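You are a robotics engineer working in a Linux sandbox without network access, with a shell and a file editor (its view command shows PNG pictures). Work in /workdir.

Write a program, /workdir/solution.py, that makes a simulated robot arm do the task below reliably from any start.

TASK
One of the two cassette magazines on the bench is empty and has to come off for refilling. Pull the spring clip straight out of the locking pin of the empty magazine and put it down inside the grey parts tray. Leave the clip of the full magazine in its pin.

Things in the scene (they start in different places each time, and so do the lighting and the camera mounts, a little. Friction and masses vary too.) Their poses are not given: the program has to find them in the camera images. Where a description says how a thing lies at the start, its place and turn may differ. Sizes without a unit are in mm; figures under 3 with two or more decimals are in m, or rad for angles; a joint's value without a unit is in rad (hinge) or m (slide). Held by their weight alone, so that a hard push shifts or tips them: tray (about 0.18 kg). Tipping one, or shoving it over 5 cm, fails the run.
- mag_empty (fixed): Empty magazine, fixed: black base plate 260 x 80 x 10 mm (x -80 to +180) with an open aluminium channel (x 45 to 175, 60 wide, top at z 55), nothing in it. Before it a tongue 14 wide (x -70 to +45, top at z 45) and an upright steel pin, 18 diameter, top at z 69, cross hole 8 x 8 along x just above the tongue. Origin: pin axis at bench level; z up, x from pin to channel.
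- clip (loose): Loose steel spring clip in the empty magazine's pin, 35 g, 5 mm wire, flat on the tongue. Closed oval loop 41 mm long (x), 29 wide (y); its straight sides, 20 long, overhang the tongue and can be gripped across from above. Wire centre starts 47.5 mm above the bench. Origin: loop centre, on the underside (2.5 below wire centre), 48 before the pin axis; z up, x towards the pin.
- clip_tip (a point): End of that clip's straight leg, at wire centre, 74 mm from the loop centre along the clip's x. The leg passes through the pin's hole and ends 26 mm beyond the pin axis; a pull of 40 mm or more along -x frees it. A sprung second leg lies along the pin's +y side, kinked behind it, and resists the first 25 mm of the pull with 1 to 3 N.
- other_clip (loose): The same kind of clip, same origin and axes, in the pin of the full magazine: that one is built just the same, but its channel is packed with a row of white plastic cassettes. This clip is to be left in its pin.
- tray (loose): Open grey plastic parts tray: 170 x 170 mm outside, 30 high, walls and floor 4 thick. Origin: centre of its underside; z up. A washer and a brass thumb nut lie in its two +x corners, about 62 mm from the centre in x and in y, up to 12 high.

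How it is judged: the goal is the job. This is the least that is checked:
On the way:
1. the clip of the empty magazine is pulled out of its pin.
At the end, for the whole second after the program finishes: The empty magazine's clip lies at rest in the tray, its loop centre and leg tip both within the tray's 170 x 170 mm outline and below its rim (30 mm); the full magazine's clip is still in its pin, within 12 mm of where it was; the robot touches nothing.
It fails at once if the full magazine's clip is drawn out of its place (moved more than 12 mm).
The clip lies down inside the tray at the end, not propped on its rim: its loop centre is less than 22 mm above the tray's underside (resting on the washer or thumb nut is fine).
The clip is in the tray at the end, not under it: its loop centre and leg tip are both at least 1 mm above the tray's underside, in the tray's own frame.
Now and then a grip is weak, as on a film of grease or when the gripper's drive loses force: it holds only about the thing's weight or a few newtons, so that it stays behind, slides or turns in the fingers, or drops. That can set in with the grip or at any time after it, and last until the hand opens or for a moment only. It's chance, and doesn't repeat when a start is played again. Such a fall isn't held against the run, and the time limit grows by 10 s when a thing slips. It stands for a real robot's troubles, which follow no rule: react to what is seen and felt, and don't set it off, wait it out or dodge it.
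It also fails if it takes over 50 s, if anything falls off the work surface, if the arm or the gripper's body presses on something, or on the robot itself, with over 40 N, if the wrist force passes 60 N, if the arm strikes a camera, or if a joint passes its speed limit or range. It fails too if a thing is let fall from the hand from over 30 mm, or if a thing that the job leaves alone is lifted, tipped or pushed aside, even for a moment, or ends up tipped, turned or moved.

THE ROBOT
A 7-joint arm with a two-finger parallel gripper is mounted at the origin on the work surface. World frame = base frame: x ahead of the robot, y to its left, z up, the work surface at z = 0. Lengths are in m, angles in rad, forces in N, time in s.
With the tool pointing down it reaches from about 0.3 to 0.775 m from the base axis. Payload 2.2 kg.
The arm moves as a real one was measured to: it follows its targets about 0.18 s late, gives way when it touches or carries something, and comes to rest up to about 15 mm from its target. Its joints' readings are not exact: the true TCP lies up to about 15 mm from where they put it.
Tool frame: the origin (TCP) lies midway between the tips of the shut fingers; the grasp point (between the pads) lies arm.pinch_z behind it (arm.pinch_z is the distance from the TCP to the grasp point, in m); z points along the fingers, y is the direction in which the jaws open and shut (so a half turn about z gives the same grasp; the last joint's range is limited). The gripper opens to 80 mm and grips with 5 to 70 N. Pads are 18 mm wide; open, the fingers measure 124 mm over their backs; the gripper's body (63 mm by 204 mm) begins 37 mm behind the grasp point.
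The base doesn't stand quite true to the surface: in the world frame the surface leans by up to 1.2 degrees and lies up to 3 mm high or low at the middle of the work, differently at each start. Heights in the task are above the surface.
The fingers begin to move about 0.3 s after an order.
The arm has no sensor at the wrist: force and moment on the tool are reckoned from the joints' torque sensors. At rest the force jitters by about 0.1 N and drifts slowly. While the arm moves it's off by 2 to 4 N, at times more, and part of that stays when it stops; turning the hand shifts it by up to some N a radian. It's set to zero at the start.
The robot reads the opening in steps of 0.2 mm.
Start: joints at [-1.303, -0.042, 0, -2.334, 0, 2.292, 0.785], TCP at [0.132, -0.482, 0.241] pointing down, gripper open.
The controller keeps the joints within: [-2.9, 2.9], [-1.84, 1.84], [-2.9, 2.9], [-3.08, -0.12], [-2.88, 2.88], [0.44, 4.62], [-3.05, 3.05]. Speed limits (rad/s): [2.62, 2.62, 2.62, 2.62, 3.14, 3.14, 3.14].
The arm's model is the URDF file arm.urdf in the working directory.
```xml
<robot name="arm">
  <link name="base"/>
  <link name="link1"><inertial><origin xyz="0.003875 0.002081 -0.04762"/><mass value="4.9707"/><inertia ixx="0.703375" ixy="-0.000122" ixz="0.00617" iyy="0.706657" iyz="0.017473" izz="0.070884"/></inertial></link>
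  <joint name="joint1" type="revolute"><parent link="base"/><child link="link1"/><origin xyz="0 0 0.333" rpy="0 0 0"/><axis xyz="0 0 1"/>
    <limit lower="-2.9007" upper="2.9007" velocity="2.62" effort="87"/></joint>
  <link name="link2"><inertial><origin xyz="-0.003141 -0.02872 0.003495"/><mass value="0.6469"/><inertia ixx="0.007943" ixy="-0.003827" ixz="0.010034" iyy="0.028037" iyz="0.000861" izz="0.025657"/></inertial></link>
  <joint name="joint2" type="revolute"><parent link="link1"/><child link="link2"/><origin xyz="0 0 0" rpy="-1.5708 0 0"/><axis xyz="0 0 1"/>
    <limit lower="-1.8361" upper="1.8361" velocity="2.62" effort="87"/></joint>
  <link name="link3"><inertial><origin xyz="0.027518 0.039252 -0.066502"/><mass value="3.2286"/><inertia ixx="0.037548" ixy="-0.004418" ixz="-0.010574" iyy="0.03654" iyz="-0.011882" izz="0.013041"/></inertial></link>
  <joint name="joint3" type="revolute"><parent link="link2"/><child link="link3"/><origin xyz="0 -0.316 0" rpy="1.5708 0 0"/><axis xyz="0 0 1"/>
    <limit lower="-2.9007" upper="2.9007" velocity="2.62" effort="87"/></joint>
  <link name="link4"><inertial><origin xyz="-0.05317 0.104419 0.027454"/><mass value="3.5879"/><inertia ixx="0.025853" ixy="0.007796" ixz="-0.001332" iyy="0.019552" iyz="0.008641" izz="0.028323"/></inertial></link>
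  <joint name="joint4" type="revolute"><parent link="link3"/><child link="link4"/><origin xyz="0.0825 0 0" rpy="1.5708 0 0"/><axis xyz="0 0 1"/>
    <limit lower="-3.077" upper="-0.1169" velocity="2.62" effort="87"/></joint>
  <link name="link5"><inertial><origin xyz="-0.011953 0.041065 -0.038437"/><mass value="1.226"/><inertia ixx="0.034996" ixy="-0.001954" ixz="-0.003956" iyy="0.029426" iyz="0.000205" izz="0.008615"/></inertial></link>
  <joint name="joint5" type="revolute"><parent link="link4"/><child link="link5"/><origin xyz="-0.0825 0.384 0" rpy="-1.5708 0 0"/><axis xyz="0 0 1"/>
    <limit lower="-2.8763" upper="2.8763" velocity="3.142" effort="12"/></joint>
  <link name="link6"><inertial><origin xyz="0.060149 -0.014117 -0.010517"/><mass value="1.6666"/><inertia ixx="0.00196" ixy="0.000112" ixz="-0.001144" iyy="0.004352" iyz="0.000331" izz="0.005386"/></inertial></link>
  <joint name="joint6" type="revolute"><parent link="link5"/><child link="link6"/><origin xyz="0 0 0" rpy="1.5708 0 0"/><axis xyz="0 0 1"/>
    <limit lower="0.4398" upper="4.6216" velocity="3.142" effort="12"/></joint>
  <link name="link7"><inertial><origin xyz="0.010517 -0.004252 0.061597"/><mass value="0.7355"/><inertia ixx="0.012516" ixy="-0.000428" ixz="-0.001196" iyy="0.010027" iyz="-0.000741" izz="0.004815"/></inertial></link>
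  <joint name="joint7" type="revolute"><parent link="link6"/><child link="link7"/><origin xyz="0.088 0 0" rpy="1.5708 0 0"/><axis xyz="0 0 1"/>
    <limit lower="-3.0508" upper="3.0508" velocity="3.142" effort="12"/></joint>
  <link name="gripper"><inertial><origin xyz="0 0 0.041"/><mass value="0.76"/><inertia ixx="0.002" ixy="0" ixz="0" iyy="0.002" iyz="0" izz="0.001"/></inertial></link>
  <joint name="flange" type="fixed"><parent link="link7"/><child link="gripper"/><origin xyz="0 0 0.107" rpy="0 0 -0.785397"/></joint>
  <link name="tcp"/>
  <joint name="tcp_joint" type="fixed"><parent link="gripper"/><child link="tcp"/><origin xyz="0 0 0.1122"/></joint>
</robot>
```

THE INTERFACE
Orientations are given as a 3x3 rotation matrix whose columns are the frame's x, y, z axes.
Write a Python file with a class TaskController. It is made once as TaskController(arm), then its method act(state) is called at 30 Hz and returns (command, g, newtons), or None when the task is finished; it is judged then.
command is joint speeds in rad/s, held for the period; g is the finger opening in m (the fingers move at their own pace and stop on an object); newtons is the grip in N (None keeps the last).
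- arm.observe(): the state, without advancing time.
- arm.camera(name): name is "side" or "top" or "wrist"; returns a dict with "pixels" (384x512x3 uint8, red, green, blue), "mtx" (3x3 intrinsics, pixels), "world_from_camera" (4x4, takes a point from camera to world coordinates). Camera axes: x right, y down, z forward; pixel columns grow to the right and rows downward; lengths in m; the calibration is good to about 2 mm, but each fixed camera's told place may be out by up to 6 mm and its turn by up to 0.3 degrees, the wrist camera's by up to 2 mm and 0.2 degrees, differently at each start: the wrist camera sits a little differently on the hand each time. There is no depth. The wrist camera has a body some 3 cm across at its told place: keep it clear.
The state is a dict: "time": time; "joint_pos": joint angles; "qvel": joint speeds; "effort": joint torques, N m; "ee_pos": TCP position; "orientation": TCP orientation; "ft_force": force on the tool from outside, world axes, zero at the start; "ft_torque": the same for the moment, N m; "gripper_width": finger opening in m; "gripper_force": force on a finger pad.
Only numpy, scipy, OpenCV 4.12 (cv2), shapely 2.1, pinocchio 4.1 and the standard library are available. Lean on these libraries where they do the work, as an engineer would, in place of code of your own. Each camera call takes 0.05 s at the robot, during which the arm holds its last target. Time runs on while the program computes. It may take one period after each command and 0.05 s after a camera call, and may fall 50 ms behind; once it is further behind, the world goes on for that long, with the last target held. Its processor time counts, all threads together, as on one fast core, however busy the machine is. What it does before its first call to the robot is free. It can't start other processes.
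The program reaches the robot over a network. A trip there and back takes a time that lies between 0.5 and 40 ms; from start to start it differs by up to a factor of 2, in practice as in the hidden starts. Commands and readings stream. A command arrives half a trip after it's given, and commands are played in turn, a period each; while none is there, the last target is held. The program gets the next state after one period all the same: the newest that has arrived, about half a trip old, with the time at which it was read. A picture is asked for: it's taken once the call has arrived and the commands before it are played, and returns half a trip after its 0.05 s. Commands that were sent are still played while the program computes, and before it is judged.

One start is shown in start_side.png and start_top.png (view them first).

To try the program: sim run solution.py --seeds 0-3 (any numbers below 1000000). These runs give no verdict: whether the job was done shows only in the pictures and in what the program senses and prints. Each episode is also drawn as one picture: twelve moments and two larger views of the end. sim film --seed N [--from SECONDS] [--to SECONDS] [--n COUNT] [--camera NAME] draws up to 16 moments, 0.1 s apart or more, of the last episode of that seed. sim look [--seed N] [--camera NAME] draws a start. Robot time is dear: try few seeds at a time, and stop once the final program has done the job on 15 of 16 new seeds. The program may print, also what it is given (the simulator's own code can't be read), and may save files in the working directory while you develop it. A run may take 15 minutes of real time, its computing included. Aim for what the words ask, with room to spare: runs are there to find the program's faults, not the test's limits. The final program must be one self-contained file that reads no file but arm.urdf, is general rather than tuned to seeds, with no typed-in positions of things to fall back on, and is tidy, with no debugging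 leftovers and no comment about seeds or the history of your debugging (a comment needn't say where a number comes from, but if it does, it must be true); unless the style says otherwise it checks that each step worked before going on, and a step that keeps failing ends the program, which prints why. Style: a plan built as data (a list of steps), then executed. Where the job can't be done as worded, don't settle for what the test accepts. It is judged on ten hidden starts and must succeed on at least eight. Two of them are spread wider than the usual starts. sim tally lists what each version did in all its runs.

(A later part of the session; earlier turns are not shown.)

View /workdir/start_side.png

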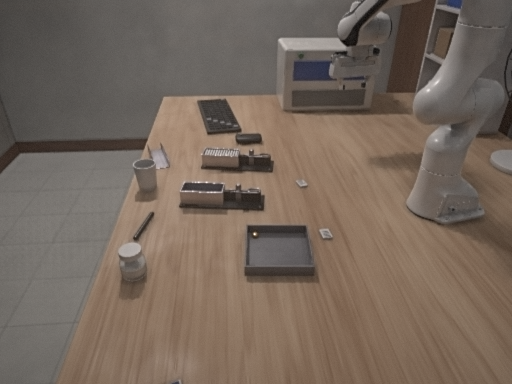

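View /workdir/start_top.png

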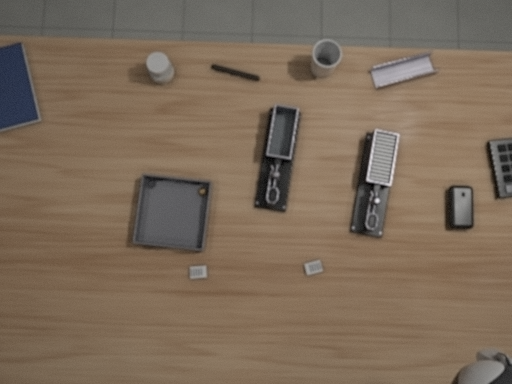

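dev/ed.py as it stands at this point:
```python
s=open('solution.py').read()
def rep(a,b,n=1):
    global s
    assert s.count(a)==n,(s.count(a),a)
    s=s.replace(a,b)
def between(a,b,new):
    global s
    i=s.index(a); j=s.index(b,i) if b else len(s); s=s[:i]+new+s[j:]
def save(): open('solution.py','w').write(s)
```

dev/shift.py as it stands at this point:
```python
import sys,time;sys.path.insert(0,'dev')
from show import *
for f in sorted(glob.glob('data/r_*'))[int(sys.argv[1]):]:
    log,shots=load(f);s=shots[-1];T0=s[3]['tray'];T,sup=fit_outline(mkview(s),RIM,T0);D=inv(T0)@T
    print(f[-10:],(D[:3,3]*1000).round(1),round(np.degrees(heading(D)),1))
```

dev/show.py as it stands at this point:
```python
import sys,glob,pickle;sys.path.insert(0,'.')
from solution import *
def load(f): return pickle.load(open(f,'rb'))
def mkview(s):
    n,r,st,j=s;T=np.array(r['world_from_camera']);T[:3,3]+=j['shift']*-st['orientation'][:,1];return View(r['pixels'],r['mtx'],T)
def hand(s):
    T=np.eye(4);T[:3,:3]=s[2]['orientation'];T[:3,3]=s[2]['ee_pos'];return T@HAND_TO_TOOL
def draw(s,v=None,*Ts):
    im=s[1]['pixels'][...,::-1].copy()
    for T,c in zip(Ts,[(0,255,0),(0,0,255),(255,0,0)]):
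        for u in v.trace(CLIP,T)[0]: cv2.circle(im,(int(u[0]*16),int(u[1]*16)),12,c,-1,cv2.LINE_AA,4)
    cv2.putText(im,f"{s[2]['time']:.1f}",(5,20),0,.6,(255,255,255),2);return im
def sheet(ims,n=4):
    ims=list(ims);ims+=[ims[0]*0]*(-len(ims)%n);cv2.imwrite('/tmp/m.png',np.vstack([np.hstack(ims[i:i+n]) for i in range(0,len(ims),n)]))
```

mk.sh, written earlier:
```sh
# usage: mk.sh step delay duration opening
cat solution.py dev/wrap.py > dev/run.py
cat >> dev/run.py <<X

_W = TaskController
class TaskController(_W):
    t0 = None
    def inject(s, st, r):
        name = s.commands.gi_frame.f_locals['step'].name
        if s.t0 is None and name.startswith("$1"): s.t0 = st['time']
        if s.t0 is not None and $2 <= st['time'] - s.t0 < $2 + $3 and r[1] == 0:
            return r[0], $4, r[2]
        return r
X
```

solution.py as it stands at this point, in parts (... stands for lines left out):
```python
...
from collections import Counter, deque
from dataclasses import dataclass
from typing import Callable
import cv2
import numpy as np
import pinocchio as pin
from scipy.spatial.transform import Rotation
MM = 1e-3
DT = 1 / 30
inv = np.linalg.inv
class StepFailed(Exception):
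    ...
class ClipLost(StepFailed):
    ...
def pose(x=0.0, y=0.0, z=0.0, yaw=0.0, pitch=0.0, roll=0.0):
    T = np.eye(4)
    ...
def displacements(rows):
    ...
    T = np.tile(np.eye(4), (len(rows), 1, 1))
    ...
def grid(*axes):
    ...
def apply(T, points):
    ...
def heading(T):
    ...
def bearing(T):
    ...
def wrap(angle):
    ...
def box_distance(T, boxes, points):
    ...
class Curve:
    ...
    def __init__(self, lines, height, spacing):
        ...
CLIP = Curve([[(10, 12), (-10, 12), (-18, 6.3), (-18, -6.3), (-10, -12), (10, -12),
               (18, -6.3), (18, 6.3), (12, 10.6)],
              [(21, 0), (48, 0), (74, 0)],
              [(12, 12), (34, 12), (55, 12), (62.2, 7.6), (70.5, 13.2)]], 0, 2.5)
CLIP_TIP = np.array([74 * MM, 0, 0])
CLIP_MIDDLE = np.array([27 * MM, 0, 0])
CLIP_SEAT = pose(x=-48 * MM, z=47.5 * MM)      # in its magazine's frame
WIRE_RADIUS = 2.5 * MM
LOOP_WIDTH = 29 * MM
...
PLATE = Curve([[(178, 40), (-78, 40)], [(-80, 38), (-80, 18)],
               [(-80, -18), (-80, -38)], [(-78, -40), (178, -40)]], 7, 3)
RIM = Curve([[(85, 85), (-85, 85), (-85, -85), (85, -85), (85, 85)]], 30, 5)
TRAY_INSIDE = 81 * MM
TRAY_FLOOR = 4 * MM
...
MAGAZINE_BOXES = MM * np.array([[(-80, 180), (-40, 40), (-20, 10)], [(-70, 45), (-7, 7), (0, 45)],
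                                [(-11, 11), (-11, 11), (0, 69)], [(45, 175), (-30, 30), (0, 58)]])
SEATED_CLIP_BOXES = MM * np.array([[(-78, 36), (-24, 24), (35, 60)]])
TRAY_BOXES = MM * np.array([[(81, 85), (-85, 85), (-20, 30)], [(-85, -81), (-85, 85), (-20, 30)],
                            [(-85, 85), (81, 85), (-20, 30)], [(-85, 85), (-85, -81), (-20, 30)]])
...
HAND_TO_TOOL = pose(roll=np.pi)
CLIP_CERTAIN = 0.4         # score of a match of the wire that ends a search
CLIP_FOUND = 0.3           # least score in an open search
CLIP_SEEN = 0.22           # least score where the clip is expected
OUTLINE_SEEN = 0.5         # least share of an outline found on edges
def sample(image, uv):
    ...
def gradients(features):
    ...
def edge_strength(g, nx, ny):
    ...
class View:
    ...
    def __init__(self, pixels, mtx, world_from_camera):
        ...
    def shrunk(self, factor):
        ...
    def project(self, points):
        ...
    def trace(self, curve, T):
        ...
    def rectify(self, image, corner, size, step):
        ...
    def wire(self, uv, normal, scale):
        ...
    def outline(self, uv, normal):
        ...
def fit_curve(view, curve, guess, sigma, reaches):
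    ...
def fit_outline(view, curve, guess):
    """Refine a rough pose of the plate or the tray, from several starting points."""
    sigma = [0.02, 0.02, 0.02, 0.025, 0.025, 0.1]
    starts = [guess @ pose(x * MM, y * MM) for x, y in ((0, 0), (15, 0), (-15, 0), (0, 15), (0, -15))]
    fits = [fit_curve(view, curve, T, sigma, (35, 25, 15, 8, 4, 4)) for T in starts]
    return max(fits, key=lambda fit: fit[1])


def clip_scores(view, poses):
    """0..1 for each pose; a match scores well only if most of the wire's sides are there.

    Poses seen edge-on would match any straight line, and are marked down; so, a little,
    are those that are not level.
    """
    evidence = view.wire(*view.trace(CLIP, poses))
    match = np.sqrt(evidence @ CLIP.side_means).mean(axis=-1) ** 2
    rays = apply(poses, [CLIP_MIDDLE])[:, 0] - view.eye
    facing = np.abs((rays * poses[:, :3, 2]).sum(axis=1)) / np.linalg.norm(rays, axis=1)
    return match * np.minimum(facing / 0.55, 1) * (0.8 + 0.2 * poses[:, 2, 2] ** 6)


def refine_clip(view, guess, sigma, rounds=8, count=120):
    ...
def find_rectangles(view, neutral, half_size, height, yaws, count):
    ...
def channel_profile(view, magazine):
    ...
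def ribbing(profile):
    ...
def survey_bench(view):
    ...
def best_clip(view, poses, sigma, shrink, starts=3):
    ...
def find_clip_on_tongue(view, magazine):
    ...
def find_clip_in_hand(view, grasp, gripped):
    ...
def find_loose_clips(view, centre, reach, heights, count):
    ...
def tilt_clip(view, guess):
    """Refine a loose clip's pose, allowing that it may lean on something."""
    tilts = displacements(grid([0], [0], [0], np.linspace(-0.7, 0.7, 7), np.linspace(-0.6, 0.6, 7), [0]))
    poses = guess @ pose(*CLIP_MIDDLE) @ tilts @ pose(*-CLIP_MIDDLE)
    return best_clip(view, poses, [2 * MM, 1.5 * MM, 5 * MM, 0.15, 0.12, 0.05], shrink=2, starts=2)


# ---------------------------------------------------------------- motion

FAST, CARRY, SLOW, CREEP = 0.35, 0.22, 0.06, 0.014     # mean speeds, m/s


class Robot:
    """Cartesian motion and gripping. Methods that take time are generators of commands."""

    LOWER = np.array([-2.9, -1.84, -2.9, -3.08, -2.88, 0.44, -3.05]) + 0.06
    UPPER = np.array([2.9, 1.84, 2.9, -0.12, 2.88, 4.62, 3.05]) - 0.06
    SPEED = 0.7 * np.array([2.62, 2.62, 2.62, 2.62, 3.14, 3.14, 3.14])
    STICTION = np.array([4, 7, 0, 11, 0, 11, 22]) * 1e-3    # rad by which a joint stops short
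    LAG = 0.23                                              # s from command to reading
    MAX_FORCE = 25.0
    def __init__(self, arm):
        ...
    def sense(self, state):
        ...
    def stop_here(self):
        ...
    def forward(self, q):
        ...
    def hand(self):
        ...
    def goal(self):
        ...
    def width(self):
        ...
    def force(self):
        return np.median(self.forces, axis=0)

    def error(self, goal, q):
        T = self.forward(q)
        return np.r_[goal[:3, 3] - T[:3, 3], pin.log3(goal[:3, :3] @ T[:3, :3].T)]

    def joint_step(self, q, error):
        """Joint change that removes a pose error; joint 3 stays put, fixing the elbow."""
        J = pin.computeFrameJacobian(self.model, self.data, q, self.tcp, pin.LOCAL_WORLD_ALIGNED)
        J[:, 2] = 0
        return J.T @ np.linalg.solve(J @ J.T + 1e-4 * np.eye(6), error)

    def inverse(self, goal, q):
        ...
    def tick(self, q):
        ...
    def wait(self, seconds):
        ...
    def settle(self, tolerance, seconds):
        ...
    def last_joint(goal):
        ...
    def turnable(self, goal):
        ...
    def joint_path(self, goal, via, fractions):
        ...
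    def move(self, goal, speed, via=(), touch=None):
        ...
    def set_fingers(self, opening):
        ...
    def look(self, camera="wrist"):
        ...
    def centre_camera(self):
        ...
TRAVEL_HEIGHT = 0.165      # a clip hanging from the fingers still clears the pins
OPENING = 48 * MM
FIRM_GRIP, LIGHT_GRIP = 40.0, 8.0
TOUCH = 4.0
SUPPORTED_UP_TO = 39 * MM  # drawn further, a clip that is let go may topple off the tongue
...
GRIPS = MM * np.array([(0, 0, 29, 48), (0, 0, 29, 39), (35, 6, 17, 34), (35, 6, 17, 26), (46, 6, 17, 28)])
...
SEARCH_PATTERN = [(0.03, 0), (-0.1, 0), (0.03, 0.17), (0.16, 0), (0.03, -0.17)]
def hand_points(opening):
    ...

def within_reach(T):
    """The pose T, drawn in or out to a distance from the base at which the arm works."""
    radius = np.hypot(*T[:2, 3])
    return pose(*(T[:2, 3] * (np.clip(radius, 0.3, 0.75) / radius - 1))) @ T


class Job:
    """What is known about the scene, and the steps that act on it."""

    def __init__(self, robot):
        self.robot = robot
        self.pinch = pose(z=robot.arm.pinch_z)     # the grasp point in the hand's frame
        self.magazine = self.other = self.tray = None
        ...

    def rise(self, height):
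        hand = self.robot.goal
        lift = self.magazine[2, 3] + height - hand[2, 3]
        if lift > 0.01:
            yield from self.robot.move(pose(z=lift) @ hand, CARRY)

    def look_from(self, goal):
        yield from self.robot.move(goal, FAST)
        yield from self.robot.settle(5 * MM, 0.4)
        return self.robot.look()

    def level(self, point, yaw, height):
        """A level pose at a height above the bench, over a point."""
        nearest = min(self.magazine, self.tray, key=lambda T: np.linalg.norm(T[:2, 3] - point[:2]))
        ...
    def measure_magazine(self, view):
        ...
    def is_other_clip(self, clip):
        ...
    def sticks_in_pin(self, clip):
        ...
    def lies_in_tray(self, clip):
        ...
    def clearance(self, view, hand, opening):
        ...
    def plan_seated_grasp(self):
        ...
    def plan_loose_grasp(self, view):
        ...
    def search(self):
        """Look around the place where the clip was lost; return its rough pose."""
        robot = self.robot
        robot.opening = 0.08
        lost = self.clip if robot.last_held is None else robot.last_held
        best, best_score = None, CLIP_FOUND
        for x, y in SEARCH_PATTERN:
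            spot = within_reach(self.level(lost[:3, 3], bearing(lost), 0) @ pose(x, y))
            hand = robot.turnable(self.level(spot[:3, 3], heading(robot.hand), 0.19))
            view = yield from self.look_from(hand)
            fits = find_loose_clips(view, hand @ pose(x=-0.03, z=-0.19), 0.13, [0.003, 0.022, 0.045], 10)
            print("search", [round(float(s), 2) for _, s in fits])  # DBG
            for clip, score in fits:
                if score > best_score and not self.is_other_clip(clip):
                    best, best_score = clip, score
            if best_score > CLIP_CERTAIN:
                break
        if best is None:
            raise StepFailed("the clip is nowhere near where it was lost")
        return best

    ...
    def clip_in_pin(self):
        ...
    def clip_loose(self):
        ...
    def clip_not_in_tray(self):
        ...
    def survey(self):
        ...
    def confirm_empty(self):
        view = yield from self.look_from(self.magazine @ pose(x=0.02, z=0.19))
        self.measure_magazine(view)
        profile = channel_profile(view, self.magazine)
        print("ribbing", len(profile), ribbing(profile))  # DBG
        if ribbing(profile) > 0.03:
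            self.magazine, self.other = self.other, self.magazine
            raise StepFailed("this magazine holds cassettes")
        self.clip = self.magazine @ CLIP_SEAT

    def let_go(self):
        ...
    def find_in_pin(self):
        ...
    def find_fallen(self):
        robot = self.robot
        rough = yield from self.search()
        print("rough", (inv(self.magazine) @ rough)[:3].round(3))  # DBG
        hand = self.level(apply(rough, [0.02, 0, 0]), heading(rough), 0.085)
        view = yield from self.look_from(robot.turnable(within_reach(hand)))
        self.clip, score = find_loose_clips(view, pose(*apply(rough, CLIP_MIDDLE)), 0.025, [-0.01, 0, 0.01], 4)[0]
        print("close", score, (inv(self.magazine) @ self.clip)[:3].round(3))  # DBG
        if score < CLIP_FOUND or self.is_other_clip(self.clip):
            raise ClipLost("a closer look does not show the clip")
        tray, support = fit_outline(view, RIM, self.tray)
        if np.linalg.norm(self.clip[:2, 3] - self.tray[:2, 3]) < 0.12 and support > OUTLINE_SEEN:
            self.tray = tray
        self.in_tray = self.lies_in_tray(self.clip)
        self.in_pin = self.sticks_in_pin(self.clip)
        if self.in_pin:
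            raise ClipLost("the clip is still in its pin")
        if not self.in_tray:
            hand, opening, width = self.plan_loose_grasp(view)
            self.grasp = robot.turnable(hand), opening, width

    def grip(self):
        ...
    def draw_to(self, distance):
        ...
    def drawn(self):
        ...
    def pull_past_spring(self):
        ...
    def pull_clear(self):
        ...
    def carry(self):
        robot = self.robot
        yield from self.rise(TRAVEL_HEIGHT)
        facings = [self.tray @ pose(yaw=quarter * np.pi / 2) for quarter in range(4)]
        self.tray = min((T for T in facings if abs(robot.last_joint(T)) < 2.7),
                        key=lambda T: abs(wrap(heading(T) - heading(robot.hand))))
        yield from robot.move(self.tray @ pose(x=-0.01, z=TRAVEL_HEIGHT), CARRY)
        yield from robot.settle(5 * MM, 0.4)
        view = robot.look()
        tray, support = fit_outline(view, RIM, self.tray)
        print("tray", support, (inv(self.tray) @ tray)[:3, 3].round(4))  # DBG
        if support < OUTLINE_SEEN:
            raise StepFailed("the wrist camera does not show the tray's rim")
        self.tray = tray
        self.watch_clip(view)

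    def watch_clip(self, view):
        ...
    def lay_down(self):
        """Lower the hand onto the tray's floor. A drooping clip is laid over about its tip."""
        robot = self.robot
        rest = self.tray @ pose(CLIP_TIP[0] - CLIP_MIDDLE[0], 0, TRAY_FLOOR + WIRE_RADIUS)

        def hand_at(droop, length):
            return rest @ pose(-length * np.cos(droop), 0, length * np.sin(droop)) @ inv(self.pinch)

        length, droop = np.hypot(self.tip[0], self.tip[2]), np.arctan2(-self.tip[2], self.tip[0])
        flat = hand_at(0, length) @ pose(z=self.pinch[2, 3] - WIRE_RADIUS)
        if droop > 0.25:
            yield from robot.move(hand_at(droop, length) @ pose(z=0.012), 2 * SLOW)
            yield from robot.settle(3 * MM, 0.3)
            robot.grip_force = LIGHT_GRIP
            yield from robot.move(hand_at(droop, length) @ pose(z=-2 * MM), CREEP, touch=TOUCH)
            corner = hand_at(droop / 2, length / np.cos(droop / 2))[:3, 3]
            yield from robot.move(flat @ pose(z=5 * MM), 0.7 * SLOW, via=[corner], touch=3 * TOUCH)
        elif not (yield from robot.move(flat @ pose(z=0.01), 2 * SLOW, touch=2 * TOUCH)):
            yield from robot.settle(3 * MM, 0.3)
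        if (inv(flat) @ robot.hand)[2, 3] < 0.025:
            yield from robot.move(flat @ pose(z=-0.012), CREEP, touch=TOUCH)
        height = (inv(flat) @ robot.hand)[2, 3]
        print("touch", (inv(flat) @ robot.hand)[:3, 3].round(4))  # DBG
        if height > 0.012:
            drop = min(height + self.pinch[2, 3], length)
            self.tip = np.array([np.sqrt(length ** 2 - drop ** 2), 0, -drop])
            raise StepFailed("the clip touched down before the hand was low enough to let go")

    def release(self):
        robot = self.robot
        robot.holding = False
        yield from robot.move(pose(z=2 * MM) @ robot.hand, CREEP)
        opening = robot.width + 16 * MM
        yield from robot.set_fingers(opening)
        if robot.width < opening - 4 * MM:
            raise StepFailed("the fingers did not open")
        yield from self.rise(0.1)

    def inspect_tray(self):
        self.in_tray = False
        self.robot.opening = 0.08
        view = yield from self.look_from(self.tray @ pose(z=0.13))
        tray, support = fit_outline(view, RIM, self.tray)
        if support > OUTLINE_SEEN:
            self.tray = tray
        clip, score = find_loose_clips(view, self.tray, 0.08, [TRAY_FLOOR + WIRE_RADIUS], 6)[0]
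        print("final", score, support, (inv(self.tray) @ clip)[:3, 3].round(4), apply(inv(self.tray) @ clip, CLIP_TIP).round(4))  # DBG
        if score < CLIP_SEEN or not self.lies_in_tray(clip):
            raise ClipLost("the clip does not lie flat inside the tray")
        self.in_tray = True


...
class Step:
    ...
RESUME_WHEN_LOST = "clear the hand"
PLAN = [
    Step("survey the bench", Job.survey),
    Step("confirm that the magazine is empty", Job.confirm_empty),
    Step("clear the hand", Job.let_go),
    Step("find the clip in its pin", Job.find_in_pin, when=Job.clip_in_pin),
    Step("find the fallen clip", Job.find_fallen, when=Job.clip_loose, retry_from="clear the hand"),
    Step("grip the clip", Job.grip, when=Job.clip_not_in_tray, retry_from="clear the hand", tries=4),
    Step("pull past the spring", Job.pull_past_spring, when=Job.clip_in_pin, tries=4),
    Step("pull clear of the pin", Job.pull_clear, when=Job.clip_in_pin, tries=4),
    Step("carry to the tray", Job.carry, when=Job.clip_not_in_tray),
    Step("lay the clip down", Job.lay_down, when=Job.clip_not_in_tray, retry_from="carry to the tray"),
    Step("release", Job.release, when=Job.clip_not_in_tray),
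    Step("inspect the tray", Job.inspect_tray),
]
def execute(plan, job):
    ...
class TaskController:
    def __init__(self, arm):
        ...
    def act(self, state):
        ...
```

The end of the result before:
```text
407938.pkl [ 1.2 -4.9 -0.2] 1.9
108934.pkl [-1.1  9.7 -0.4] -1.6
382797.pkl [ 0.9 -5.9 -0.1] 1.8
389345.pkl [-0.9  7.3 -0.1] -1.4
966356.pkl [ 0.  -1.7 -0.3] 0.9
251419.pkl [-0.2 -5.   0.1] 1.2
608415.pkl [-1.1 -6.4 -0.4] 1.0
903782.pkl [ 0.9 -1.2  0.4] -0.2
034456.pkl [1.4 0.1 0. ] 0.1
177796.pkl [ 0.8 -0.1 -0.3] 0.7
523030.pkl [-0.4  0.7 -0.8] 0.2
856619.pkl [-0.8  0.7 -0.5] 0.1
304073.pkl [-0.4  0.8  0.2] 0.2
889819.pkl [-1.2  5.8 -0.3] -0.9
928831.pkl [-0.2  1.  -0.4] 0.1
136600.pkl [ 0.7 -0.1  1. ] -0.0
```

```bash
cd /workdir; python3 - <<'E'
import sys;sys.path.insert(0,'dev')
from ed import *
between("    def release(self)","    def inspect_tray",'''    def release(self):
        """Open just clear of the floor: fingers that still touch it would drag the tray."""
        robot = self.robot
        robot.holding = False
        touching = robot.hand
        yield from robot.move(pose(z=3.5 * MM) @ touching, CREEP)
        for _ in range(45):
            if robot.hand[2, 3] > touching[2, 3] + 1.5 * MM:
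                break
            yield from robot.wait(DT)
        opening = robot.width + 16 * MM
        yield from robot.set_fingers(opening)
        print("released", (robot.hand - touching)[:3, 3].round(4))  # DBG
        if robot.width < opening - 4 * MM:
            raise StepFailed("the fingers did not open")
        yield from self.rise(0.1)

''')
rep("            robot.grip_force = LIGHT_GRIP\n","")
rep('''        if droop > 0.25:''','''        robot.grip_force = LIGHT_GRIP      # lets the clip turn if its tip lands first
        if droop > 0.25:''')
rep("40.0, 8.0","40.0, 12.0")
rep('''        if score < CLIP_FOUND or self.is_other_clip(self.clip):
            raise ClipLost("a closer look does not show the clip")
        tray, support = fit_outline(view, RIM, self.tray)
        if np.linalg.norm(self.clip[:2, 3] - self.tray[:2, 3]) < 0.12 and support > OUTLINE_SEEN:
            self.tray = tray
        self.in_tray = self.lies_in_tray(self.clip)
''','''        self.magazine, self.other = realign(view, PLATE, self.magazine), realign(view, PLATE, self.other)
        self.tray = realign(view, RIM, self.tray)
        if score < (CLIP_SEEN if self.lies_in_tray(self.clip) else CLIP_FOUND) or self.is_other_clip(self.clip):
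            raise ClipLost("a closer look does not show the clip")
        self.in_tray = self.lies_in_tray(self.clip)
''')
rep('''def clip_scores(''','''def realign(view, curve, guess):
    """Correct a pose along the bench from as much of its outline as shows, if any."""
    sigma = [0.01, 0.01, 0.002, 0.003, 0.003, 0.02]
    found, support = fit_curve(view, curve, guess, sigma, (35, 25, 15, 8, 4, 4))
    return found if support > 0.7 and np.linalg.norm((found - guess)[:3, 3]) < 0.025 else guess


def clip_scores(''')
rep("            if best_score > CLIP_CERTAIN:","            if best_score > CLIP_CERTAIN or (best is not None and self.lies_in_tray(best)):")
save()
E
sh dev/mk.sh "carry" 0.9 0.12 0.0289; sim run dev/run.py --seeds 16 | grep -v '^ *ok'
sh dev/mk.sh "carry" 0.9 0.25 0.0286; sim run dev/run.py --seeds 17 | grep -v '^ *ok'; python3 dev/shift.py -2
```

```text
seed 16: ran (20.32 s, 0.34 s of it while the program computed)
  peaks (forces smoothed over 0.04 s; joint_speed as a share of its limit): {'wrist_N': 5.22, 'joint_speed': 0.38}
  printed:
    data/r_1799214875272990767.pkl
    shift -0.0011999999999999997
    plate 1.0 [ 0.0063 -0.0086  0.0135]
    ribbing 55 0.0033231
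    plate 1.0 [-0.0009  0.005   0.0004]
    clip 0.4845095095119691 [-0.0471  0.0006  0.0486]
    at grasp [ 0.0006  0.0001 -0.0007 -0.0002 -0.0002  0.0017]
    width 0.027788999999999998 39.9666840210557
    drawn 0.28551294062656296 0.024132310303745533 -0.0007270672089146883 [-0.072  -0.0011  0.0474] 0.027788999999999998 39.97419431805611
    drawn 0.362570856990774 0.05390471051904995 -0.00037256712727256664 [-0.1019 -0.0014  0.0476] 0.027788999999999998 39.96428073383868
    tray 0.97 [ 0.0074 -0.0043 -0.0012]
    held 0.3800419447853418 [ 0.0733  0.0009 -0.0013] [-0.0007 -0.0005  0.0001]
    touch [-0.0009 -0.0001 -0.002 ]
    released [-0.0009 -0.      0.0034]
    final 0.4290076316894852 0.9779411764705882 [-0.0253 -0.0039  0.0041] [ 0.0487 -0.0018  0.003 ]
    18.7 s: done, the clip lies in the tray.
seed 16 drawn, picture: /workdir/pics/film_36_16.png
1 run
seed 17: ran (21.32 s, 0.33 s of it while the program computed)
  peaks (forces smoothed over 0.04 s; joint_speed as a share of its limit): {'wrist_N': 4.29, 'joint_speed': 0.48}
  printed:
    data/r_1799214907198833402.pkl
    shift 0.0
    plate 0.8235294117647058 [ 0.0137 -0.0077  0.0133]
    ribbing 47 0.013116848
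    plate 0.9782608695652174 [-0.0044  0.0048  0.0004]
    clip 0.4302325168427533 [-0.0471  0.      0.049 ]
    at grasp [ 0.0005  0.0003 -0.0002  0.0003 -0.0008  0.0008]
    width 0.027788999999999998 39.993527334881946
    drawn 0.3674398328520624 0.025074150652475383 -0.0018034775256846286 [-0.0731  0.0018  0.0479] 0.027788999999999998 39.99357103253715
    drawn 0.4262619256726878 0.0545274549075845 -0.0015861335135609162 [-0.1025  0.0018  0.0471] 0.027788999999999998 39.99356193118729
    tray 0.9607843137254902 [ 0.0053 -0.0133 -0.0078]
    held 0.38957061333896786 [ 0.0724  0.0003 -0.0031] [-0.0016  0.0011  0.0006]
    touch [-0.002   0.0012 -0.0024]
    released [-0.0006  0.0005  0.0034]
    final 0.4872304759771221 0.9779411764705882 [-0.0283 -0.0078  0.0047] [ 0.0457 -0.0066  0.0068]
    19.8 s: done, the clip lies in the tray.
seed 17 drawn, picture: /workdir/pics/film_37_17.png
1 run
990767.pkl [-0.8  1.3 -0.3] 0.1
833402.pkl [-0.3  1.7 -0.5] -0.0
```

```bash
cd /workdir; python3 - <<'E'
import sys;sys.path.insert(0,'dev')
from show import *
for f in ['1799214702728304073','1799214875272990767','1799214907198833402']:
    log,_=load(f'data/r_{f}.pkl')
    print([(round(l[0]['time'],2),round(l[0]['gripper_width']*1000,1),round(l[0]['gripper_force'],1)) for l in log if 9<l[0]['time']<13 and l[0]['gripper_force']<38][:22])
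E
```

```text
[(9.82, 28.3, 15.3), (9.86, 28.6, 5.3), (9.89, 28.9, 2.2), (9.93, 28.9, 1.2), (9.96, 28.9, 0.9), (9.99, 28.9, 0.7), (10.03, 28.9, 0.5), (10.06, 28.9, 0.2), (10.09, 28.9, 0.0), (10.12, 28.9, 0.0), (10.16, 28.9, 0.0), (10.19, 28.9, 0.0), (10.22, 28.9, 0.0), (10.26, 28.6, 0.0), (10.29, 26.7, 0.0), (10.32, 24.2, 0.0), (10.36, 21.2, 0.0), (10.39, 18.1, 0.0), (10.43, 14.8, 0.0), (10.46, 11.5, 0.0), (10.49, 8.2, 0.0), (10.53, 4.9, 0.0)]
[(10.32, 28.1, 23.0), (10.36, 28.6, 7.6), (10.39, 28.7, 3.6), (10.43, 28.9, 2.4), (10.46, 28.7, 3.8), (11.83, 28.3, 11.9), (11.87, 28.4, 12.0), (11.9, 28.4, 12.0), (11.93, 28.4, 12.0), (11.97, 28.4, 12.0), (12.0, 28.4, 12.0), (12.03, 28.4, 12.0), (12.07, 28.4, 12.0), (12.1, 28.4, 12.0), (12.13, 28.4, 12.0), (12.17, 28.4, 12.0), (12.2, 28.4, 12.0), (12.23, 28.4, 12.0), (12.27, 28.4, 12.0), (12.3, 28.4, 12.0), (12.33, 28.4, 12.0), (12.37, 28.4, 12.0)]
[(10.96, 28.3, 17.9), (10.99, 28.6, 8.9), (11.03, 28.6, 6.0), (11.06, 28.7, 5.1), (11.09, 28.7, 4.8), (11.12, 28.7, 4.7), (11.16, 28.7, 4.6), (11.19, 28.7, 4.6), (11.22, 28.4, 15.6)]
```

```bash
cd /workdir; sh dev/mk.sh "carry" 1.2 0.23 0.0289; sim run dev/run.py --seeds 18 | grep -v '^ *ok'
sh dev/mk.sh "carry" 1.2 0.5 0.02882; sim run dev/run.py --seeds 19 | grep -v '^ *ok'
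```

```text
seed 18: ran (22.21 s, 0.33 s of it while the program computed)
  peaks (forces smoothed over 0.04 s; joint_speed as a share of its limit): {'wrist_N': 5.81, 'joint_speed': 0.6}
  printed:
    data/r_1799214957224007802.pkl
    shift -0.0005500000000000019
    plate 0.9787234042553191 [0.008  0.0011 0.0133]
    ribbing 53 0.017971242
    plate 0.978494623655914 [-0.0071  0.0033 -0.0006]
    clip 0.44690203948885554 [-0.0481 -0.0003  0.0481]
    at grasp [ 0.0001  0.0002 -0.0005 -0.0001 -0.0004  0.0008]
    width 0.027788999999999998 40.161326668162474
    drawn 0.36281184806823885 0.024768415430129087 -0.001435063891958013 [-0.0728  0.0016  0.047 ] 0.027788999999999998 40.14085645242176
    drawn 0.3564108583019294 0.05860853334372482 -0.0036352790234090737 [-0.1066  0.0012  0.045 ] 0.027788999999999998 40.1419311308382
    tray 0.9243697478991597 [ 0.0033 -0.022  -0.0004]
    held 0.31288121396270957 [ 0.0715  0.0007 -0.015 ] [-0.0018 -0.0004 -0.0055]
    touch [-0.0007 -0.0004 -0.0028]
    released [-0.0003  0.0002  0.003 ]
    final 0.4622476692193526 0.9852941176470589 [-0.0274 -0.0077 -0.0006] [ 0.0465 -0.0057 -0.0027]
    20.6 s: done, the clip lies in the tray.
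seed 18 drawn, picture: /workdir/pics/film_38_18.png
1 run
seed 19: ran (20.15 s, 0.33 s of it while the program computed)
  peaks (forces smoothed over 0.04 s; joint_speed as a share of its limit): {'wrist_N': 5.65, 'joint_speed': 0.48}
  printed:
    data/r_1799214996083125527.pkl
    shift -0.0019000000000000024
    plate 0.8611111111111112 [ 0.0036 -0.0096  0.0091]
    ribbing 58 0.0047408156
    plate 0.9891304347826086 [-0.0053  0.0054 -0.0008]
    clip 0.5307194334868046 [-0.0477 -0.      0.048 ]
    at grasp [-0.0004 -0.     -0.0012  0.0006  0.0012 -0.0003]
    width 0.027788999999999998 39.8879561158725
    drawn 0.33843094723579464 0.025759428577252955 -0.002457254124457549 [-0.0737  0.0007  0.0465] 0.027788999999999998 39.91223982122392
    drawn 0.3710948862102228 0.05327451021830798 -0.0010364753155464607 [-0.1012 -0.0015  0.0473] 0.027788999999999998 39.899551078879085
    tray 0.9632352941176471 [ 0.0012 -0.0186 -0.0033]
    held 0.38651153945885947 [ 0.0722  0.0005 -0.0031] [-0.0018 -0.0002 -0.0012]
    touch [-0.0018  0.0009 -0.0012]
    released [-0.0007  0.0006  0.0035]
    final 0.49827570247534375 0.9779411764705882 [-0.0291 -0.0041  0.0036] [ 0.0448 -0.0024  0.0031]
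    18.6 s: done, the clip lies in the tray.
seed 19 drawn, picture: /workdir/pics/film_39_19.png
1 run
```

```bash
cd /workdir; cat > dev/tilt.py <<'X'

ANG=np.radians(60)
_psg=Job.plan_seated_grasp
def psg(s):
    h,o,w=_psg(s); return h@s.pinch@pose(pitch=-ANG)@inv(s.pinch),o,w
Job.plan_seated_grasp=psg
def grip(s):
    yield from s.robot.move(pose(z=.03)@s.grasp[0],CARRY)
    yield from s.robot.settle(.002,.6)
    yield from Job.grip(s)
def pull(s):
    yield from s.robot.move(pose(*(-.058*s.magazine[:3,0]))@s.robot.goal,.035); s.in_pin=False
    yield from s.rise(TRAVEL_HEIGHT)
def nop(s):
    yield from ()
PLAN[5]=Step("grip the clip",grip,Job.clip_not_in_tray); PLAN[6]=Step("pull",pull,Job.clip_in_pin); PLAN[7]=Step("nop",nop)
_sb=survey_bench
def survey_bench(v):
    m,t=_sb(v); return m[::-1],t
X
cat solution.py dev/wrap.py dev/tilt.py > dev/run.py; sim run dev/run.py --seeds 6; python3 dev/shift.py -1
sh dev/mk.sh "carry" 1.2 0.3 0.0289; sim run dev/run.py --seeds 20 | grep -v '^ *ok'
```

```text
seed 6: ran (17.13 s, 0.13 s of it while the program computed)
  peaks (forces smoothed over 0.04 s; joint_speed as a share of its limit): {'wrist_N': 3.59, 'joint_speed': 0.68}
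  printed:
    data/r_1799215044369288184.pkl
    shift 4.999999999999796e-05
       ok survey the bench 0.0
    plate 1.0 [-0.0023 -0.0066  0.0112]
    ribbing 66 0.23265985
    3.0 s: 'confirm that the magazine is empty' failed: this magazine holds cassettes
    plate 1.0 [-0.0041 -0.0045 -0.0028]
    ribbing 66 0.0117072165
       ok confirm that the magazine is empty 4.5
       ok clear the hand 4.5
    plate 0.989010989010989 [-0.0003  0.0058  0.0016]
    clip 0.44534415402531835 [-0.0462  0.0004  0.049 ]
       ok find the clip in its pin 5.8
    at grasp [-0.0008 -0.0003 -0.0012 -0.      0.0087 -0.0021]
    width 0.028103 39.557581851258874
       ok grip the clip 13.6
       ok pull 15.8
       ok nop 15.8
    15.8 s: 'carry to the tray' failed: the hand cannot reach [ 0.528 -0.013  0.175]
    15.8 s: 'carry to the tray' failed: the hand cannot reach [ 0.528 -0.013  0.175]
    15.8 s: 'carry to the tray' failed: the hand cannot reach [ 0.528 -0.013  0.175]
    Giving up: 'carry to the tray' failed 3 times.
seed 6 drawn, picture: /workdir/pics/film_40_6.png
1 run
288184.pkl [0. 0. 0.] -0.0
seed 20: ran (20.63 s, 0.32 s of it while the program computed)
  peaks (forces smoothed over 0.04 s; joint_speed as a share of its limit): {'wrist_N': 5.79, 'joint_speed': 0.54}
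  printed:
    data/r_1799215069729637183.pkl
    shift 0.0
    plate 1.0 [0.0087 0.0011 0.0057]
    ribbing 53 0.008274505
    plate 0.989010989010989 [-0.0038  0.005   0.0011]
    clip 0.47226697304853316 [-0.0475  0.0002  0.0484]
    at grasp [-0.0001 -0.0002 -0.0013 -0.0008  0.0009  0.0008]
    width 0.027788999999999998 39.98499151552096
    drawn 0.28867815076327813 0.027509134586445966 -0.004110735358640382 [-0.0754  0.001   0.0459] 0.027788999999999998 39.98705436824821
    drawn 0.3411225744970635 0.053122461238281474 -0.0024178802905773567 [-1.011e-01  1.000e-04  4.590e-02] 0.027788999999999998 39.983799734618515
    tray 0.9705882352941176 [-0.0014 -0.0118  0.0069]
    held 0.3789336393811095 [ 0.073   0.001  -0.0074] [-0.0007  0.0007 -0.0001]
    touch [-0.0006  0.0005 -0.0015]
    released [-0.0003  0.0001  0.0031]
    final 0.4506821724921301 0.9779411764705882 [-0.0324 -0.004   0.0009] [ 0.0415 -0.0035 -0.003 ]
    19.1 s: done, the clip lies in the tray.
seed 20 drawn, picture: /workdir/pics/film_41_20.png
1 run
```

```bash
cd /workdir; python3 - <<'E'
import sys;sys.path.insert(0,'dev')
from ed import *
between("    def joint_step","    def tick",'''    def joint_step(self, q, error, posture=np.zeros(7)):
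        """Joint change that removes a pose error; joints 3 and 5 stay near a wanted change."""
        J = pin.computeFrameJacobian(self.model, self.data, q, self.tcp, pin.LOCAL_WORLD_ALIGNED)
        damped = J.T @ J + np.diag(self.POSTURE_WEIGHT + 1e-5)
        return np.linalg.solve(damped, J.T @ error + self.POSTURE_WEIGHT * posture)

    def inverse(self, goal, q):
        for _ in range(40):
            step = self.joint_step(q, self.error(goal, q), posture=-q)
            q = np.clip(q + np.clip(step, -0.3, 0.3), self.LOWER, self.UPPER)
            if np.abs(step).max() < 1e-5:
                break
        if np.abs(self.error(goal, q)).max() > 3e-3:
            raise StepFailed(f"the hand cannot reach {goal[:3, 3].round(3)}")
        return q

''')
rep("    LAG = 0.23","    POSTURE_WEIGHT = np.array([0, 0, 2, 0, 1, 0, 0]) * 1e-3   # keeps the arm in its upright plane\n    LAG = 0.23")
rep("ribbing(profile) > 0.03","ribbing(profile) > 0.06")
save()
E
python3 - <<'E'
import sys,time;sys.path.insert(0,'.')
from solution import *
r=Robot(None);q0=np.array([-1.303,-.042,0,-2.334,0,2.292,.785]);rng=np.random.default_rng(1)
for rad in (.26,.28,.3,.33,.36,.4,.5,.7,.76,.8):
    w=[];bad=0
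    for k in range(30):
        b=rng.uniform(-.8,.8);T=pose(rad*np.cos(b),rad*np.sin(b),0,b+rng.uniform(-1.2,1.2),*rng.uniform(-.035,.035,2))
        try:
            r.q=q0;p,_=r.joint_path(T@pose(z=.19),(),np.linspace(0,1,25));r.q=p[-1]
            p,_=r.joint_path(T,(),np.linspace(0,1,25));w.append([abs(p[:,2]).max(),abs(p[:,4]).max(),p[-1,5],abs(np.diff(p,axis=0)).max(),abs(r.error(T,p[-1])).max()*1000])
        except StepFailed: bad+=1
    print(rad,bad,np.max(w,0).round(2) if w else '')
E
sed -i 's/    yield from s.rise(TRAVEL_HEIGHT)/    yield from s.rise(TRAVEL_HEIGHT)\n    yield from s.robot.move(pose(*s.robot.goal[:3,3],yaw=heading(s.magazine)),CARRY)/; /^_sb=/,$d' dev/tilt.py
cat solution.py dev/wrap.py dev/tilt.py > dev/run.py; sim run dev/run.py --seeds 6; python3 dev/shift.py -1
```

```text
0.26 30 
0.28 30 
0.3 25 [0.04 0.06 3.2  0.04 0.17]
0.33 15 [0.11 0.15 3.22 0.05 0.4 ]
0.36 7 [0.12 0.16 3.2  0.03 0.61]
0.4 9 [0.09 0.12 3.11 0.03 0.44]
0.5 3 [0.06 0.08 2.93 0.02 0.22]
0.7 0 [0.02 0.04 2.5  0.02 0.04]
0.76 0 [0.02 0.04 2.31 0.02 0.04]
0.8 13 [0.01 0.03 2.08 0.17 2.93]
seed 6: ran (12.22 s, 0.13 s of it while the program computed)
  peaks (forces smoothed over 0.04 s; joint_speed as a share of its limit): {'wrist_N': 3.24, 'joint_speed': 0.62}
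  printed:
    data/r_1799215126102873494.pkl
    shift 4.999999999999796e-05
       ok survey the bench 0.0
    plate 1.0 [-0.002  -0.0111  0.011 ]
    ribbing 64 0.010729535
       ok confirm that the magazine is empty 3.0
       ok clear the hand 3.0
    plate 0.989247311827957 [-0.0018  0.0054 -0.0007]
    clip 0.4572996163445795 [-0.0457  0.0006  0.0491]
       ok find the clip in its pin 4.3
    at grasp [-0.0001 -0.0015 -0.0006  0.0025 -0.0012  0.0006]
    width 0.029202 39.29720442742109
       ok grip the clip 8.7
    10.9 s: 'pull' failed: the hand cannot reach [ 0.56  -0.217  0.174]
       ok nop 10.9
    10.9 s: 'carry to the tray' failed: the hand cannot reach [ 0.528 -0.011  0.175]
    10.9 s: 'carry to the tray' failed: the hand cannot reach [ 0.528 -0.011  0.175]
    10.9 s: 'carry to the tray' failed: the hand cannot reach [ 0.528 -0.011  0.175]
    Giving up: 'carry to the tray' failed 3 times.
seed 6 drawn, picture: /workdir/pics/film_42_6.png
1 run
873494.pkl [ 0. -0.  0.] -0.0
```

```bash
cd /workdir; python3 - <<'E'
import sys;sys.path.insert(0,'dev')
from ed import *
rep("        if np.abs(self.error(goal, q)).max() > 3e-3:","        error = np.abs(self.error(goal, q))\n        if error[:3].max() > 3 * MM or error[3:].max() > 0.03:")
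rep("        yield from self.robot.move(goal, FAST)\n","        yield from self.robot.move(goal, FAST, via=around_base(self.robot.goal, goal))\n")
rep('''class Job:''','''def around_base(start, goal):
    """A control point that bends a wide swing into an arc, or none for a short move."""
    swing = bearing(goal) - bearing(start)
    if abs(swing) < 0.8:
        return []
    radius = min(np.hypot(*start[:2, 3]), np.hypot(*goal[:2, 3])) / np.cos(swing / 2)
    return [apply(pose(yaw=bearing(start) + swing / 2), [radius, 0, max(start[2, 3], goal[2, 3])])]


class Job:''')
save()
E
python3 - <<'E'
import sys,time;sys.path.insert(0,'.')
from solution import *
r=Robot(None);q0=np.array([-1.303,-.042,0,-2.334,0,2.292,.785]);rng=np.random.default_rng(1)
for rad in (.26,.28,.3,.33,.36,.4,.5,.7,.76,.8):
    w=[];bad=0
    for k in range(30):
        b=rng.uniform(-.8,.8);T=pose(rad*np.cos(b),rad*np.sin(b),0,b+rng.uniform(-1.2,1.2),*rng.uniform(-.035,.035,2))
        try:
            r.q=q0;G=T@pose(z=.19);p,_=r.joint_path(G,around_base(r.goal,G),np.linspace(0,1,25));r.q=p[-1]
            p,_=r.joint_path(T,(),np.linspace(0,1,25));w.append([abs(p[:,2]).max(),abs(p[:,4]).max(),p[-1,5],abs(np.diff(p,axis=0)).max(),abs(r.error(T,p[-1])).max()*1000])
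        except StepFailed: bad+=1
    print(rad,bad,np.max(w,0).round(2) if w else '')
E
cat solution.py dev/wrap.py dev/tilt.py > dev/run.py; sim run dev/run.py --seeds 6; python3 dev/shift.py -1
```

```text
0.26 30 
0.28 30 
0.3 25 [0.04 0.06 3.2  0.04 0.17]
0.33 0 [0.17 0.22 3.26 0.07 0.63]
0.36 0 [0.12 0.16 3.2  0.04 0.61]
0.4 0 [0.09 0.12 3.11 0.03 0.44]
0.5 0 [0.06 0.08 2.93 0.02 0.22]
0.7 0 [0.02 0.04 2.5  0.02 0.04]
0.76 0 [0.02 0.04 2.31 0.02 0.04]
0.8 14 [0.01 0.03 2.08 0.13 2.47]
seed 6: ran (12.17 s, 0.18 s of it while the program computed)
  peaks (forces smoothed over 0.04 s; joint_speed as a share of its limit): {'wrist_N': 3.44, 'joint_speed': 0.63}
  printed:
    data/r_1799215163281435416.pkl
    shift 4.999999999999796e-05
       ok survey the bench 0.0
    plate 1.0 [-0.0022 -0.011   0.0111]
    ribbing 64 0.008310331
       ok confirm that the magazine is empty 3.0
       ok clear the hand 3.0
    plate 0.9891304347826086 [-0.0014  0.0054 -0.001 ]
    clip 0.4659995132945994 [-0.0458  0.0004  0.0494]
       ok find the clip in its pin 4.2
    at grasp [-0.0002 -0.0017 -0.0007  0.0024 -0.001   0.0004]
    width 0.029202 39.2247330956161
       ok grip the clip 8.6
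    10.8 s: 'pull' failed: the hand cannot reach [ 0.561 -0.217  0.174]
       ok nop 10.8
    10.8 s: 'carry to the tray' failed: the hand cannot reach [ 0.528 -0.011  0.175]
    10.8 s: 'carry to the tray' failed: the hand cannot reach [ 0.528 -0.011  0.175]
    10.8 s: 'carry to the tray' failed: the hand cannot reach [ 0.528 -0.011  0.175]
    Giving up: 'carry to the tray' failed 3 times.
seed 6 drawn, picture: /workdir/pics/film_43_6.png
1 run
435416.pkl [ 0. -0.  0.] -0.0
```

```bash
cd /workdir; python3 - <<'E'
import sys;sys.path.insert(0,'dev')
from show import *
np.set_printoptions(precision=2,suppress=True)
log,shots=load('data/r_1799215163281435416.pkl')
for l in log[::25]: print(round(l[0]['time'],1),l[1])
E
```

```text
0.0 [-1.3  -0.04  0.   -2.34 -0.    2.29  0.79]
1.1 [-0.91  0.04 -0.   -2.25 -0.    2.29  0.73]
1.9 [-0.38  0.53 -0.   -1.64 -0.    2.17  0.56]
2.8 [-0.32  0.65 -0.   -1.47 -0.    2.11  0.52]
3.7 [-0.36  0.6   0.   -1.86  0.    2.49  0.48]
4.7 [-0.39  0.58  0.02 -1.94  0.04  2.63  0.44]
5.5 [-0.63  0.77  0.13 -2.16 -0.51  3.82  0.8 ]
6.3 [-0.56  0.86  0.05 -2.11 -0.51  4.03  0.83]
7.2 [-0.54  0.93  0.03 -2.07 -0.5   4.06  0.82]
8.0 [-0.54  0.94  0.03 -2.06 -0.5   4.06  0.82]
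8.8 [-0.54  0.94  0.03 -2.07 -0.49  4.07  0.82]
9.7 [-0.57  0.91  0.02 -2.19 -0.5   4.15  0.78]
10.5 [-0.6   0.76  0.04 -2.31 -0.52  4.13  0.78]
```

```bash
cd /workdir; python3 - <<'E'
import sys;sys.path.insert(0,'dev')
from ed import *
rep("np.clip(radius, 0.3, 0.75)","np.clip(radius, 0.33, 0.765)")
rep("self.robot.move(pose(z=lift) @ hand, CARRY)","self.robot.move(within_reach(pose(z=lift) @ hand), CARRY)")
rep('''    def look_from(self, goal):
''','''    def look_from(self, goal):
        goal = self.robot.turnable(within_reach(goal))
''')
rep("view = yield from self.look_from(robot.turnable(within_reach(hand)))","view = yield from self.look_from(hand)")
rep("hand = robot.turnable(self.level(spot[:3, 3], heading(robot.hand), 0.19))","hand = self.level(spot[:3, 3], heading(robot.hand), 0.19)")
rep("robot.move(self.tray @ pose(x=-0.01, z=TRAVEL_HEIGHT), CARRY)","robot.move(within_reach(self.tray @ pose(x=-0.01, z=TRAVEL_HEIGHT)), CARRY)")
save()
t=open('dev/tilt.py').read()
t=t.replace("    yield from s.robot.move(pose(*s.robot.goal[:3,3],yaw=heading(s.magazine)),CARRY)","""    r=s.robot;q0=r.q.copy();g=q0.copy();g[[2,4]]=0;g[5]=2.7;g[3]=-2;q1=r.inverse(pose(*r.goal[:3,3],yaw=heading(s.magazine)),g)
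    for u in np.linspace(0,np.pi,60): yield from r.tick(q0+(q1-q0)*(1-np.cos(u))/2)""")
open('dev/tilt.py','w').write(t)
E
cat solution.py dev/wrap.py dev/tilt.py > dev/run.py; sim run dev/run.py --seeds 6; python3 dev/shift.py -1
```

```text
seed 6: ran (23.03 s, 0.51 s of it while the program computed)
  peaks (forces smoothed over 0.04 s; joint_speed as a share of its limit): {'wrist_N': 4.22, 'joint_speed': 0.63}
  printed:
    data/r_1799215202711506359.pkl
    shift 4.999999999999796e-05
       ok survey the bench 0.0
    plate 1.0 [-0.0022 -0.011   0.0111]
    ribbing 64 0.008310331
       ok confirm that the magazine is empty 3.0
       ok clear the hand 3.0
    plate 0.9891304347826086 [-0.0014  0.0054 -0.001 ]
    clip 0.4659995132945994 [-0.0458  0.0004  0.0494]
       ok find the clip in its pin 4.2
    at grasp [-0.     -0.0015 -0.0006  0.0025 -0.0014  0.0006]
    width 0.029359 39.18397609144449
       ok grip the clip 8.6
       ok pull 12.8
       ok nop 12.8
    tray 0.9795918367346939 [0.0154 0.0062 0.0027]
    held 0.17011686202554638 [ 0.0063  0.0039 -0.0807] [-0.0035  0.0003 -0.0074]
       ok carry to the tray 15.3
    touch [-0.0004  0.0008  0.0069]
       ok lay the clip down 18.3
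    released [-0.0004 -0.0003  0.003 ]
       ok release 20.5
    final 0.5007599412486773 0.9779411764705882 [-0.0266  0.006   0.0039] [0.0473 0.0092 0.0054]
       ok inspect the tray 21.4
    21.4 s: done, the clip lies in the tray.
seed 6 drawn, picture: /workdir/pics/film_44_6.png
1 run
506359.pkl [-0.5 -0.  -0.4] -0.0
```

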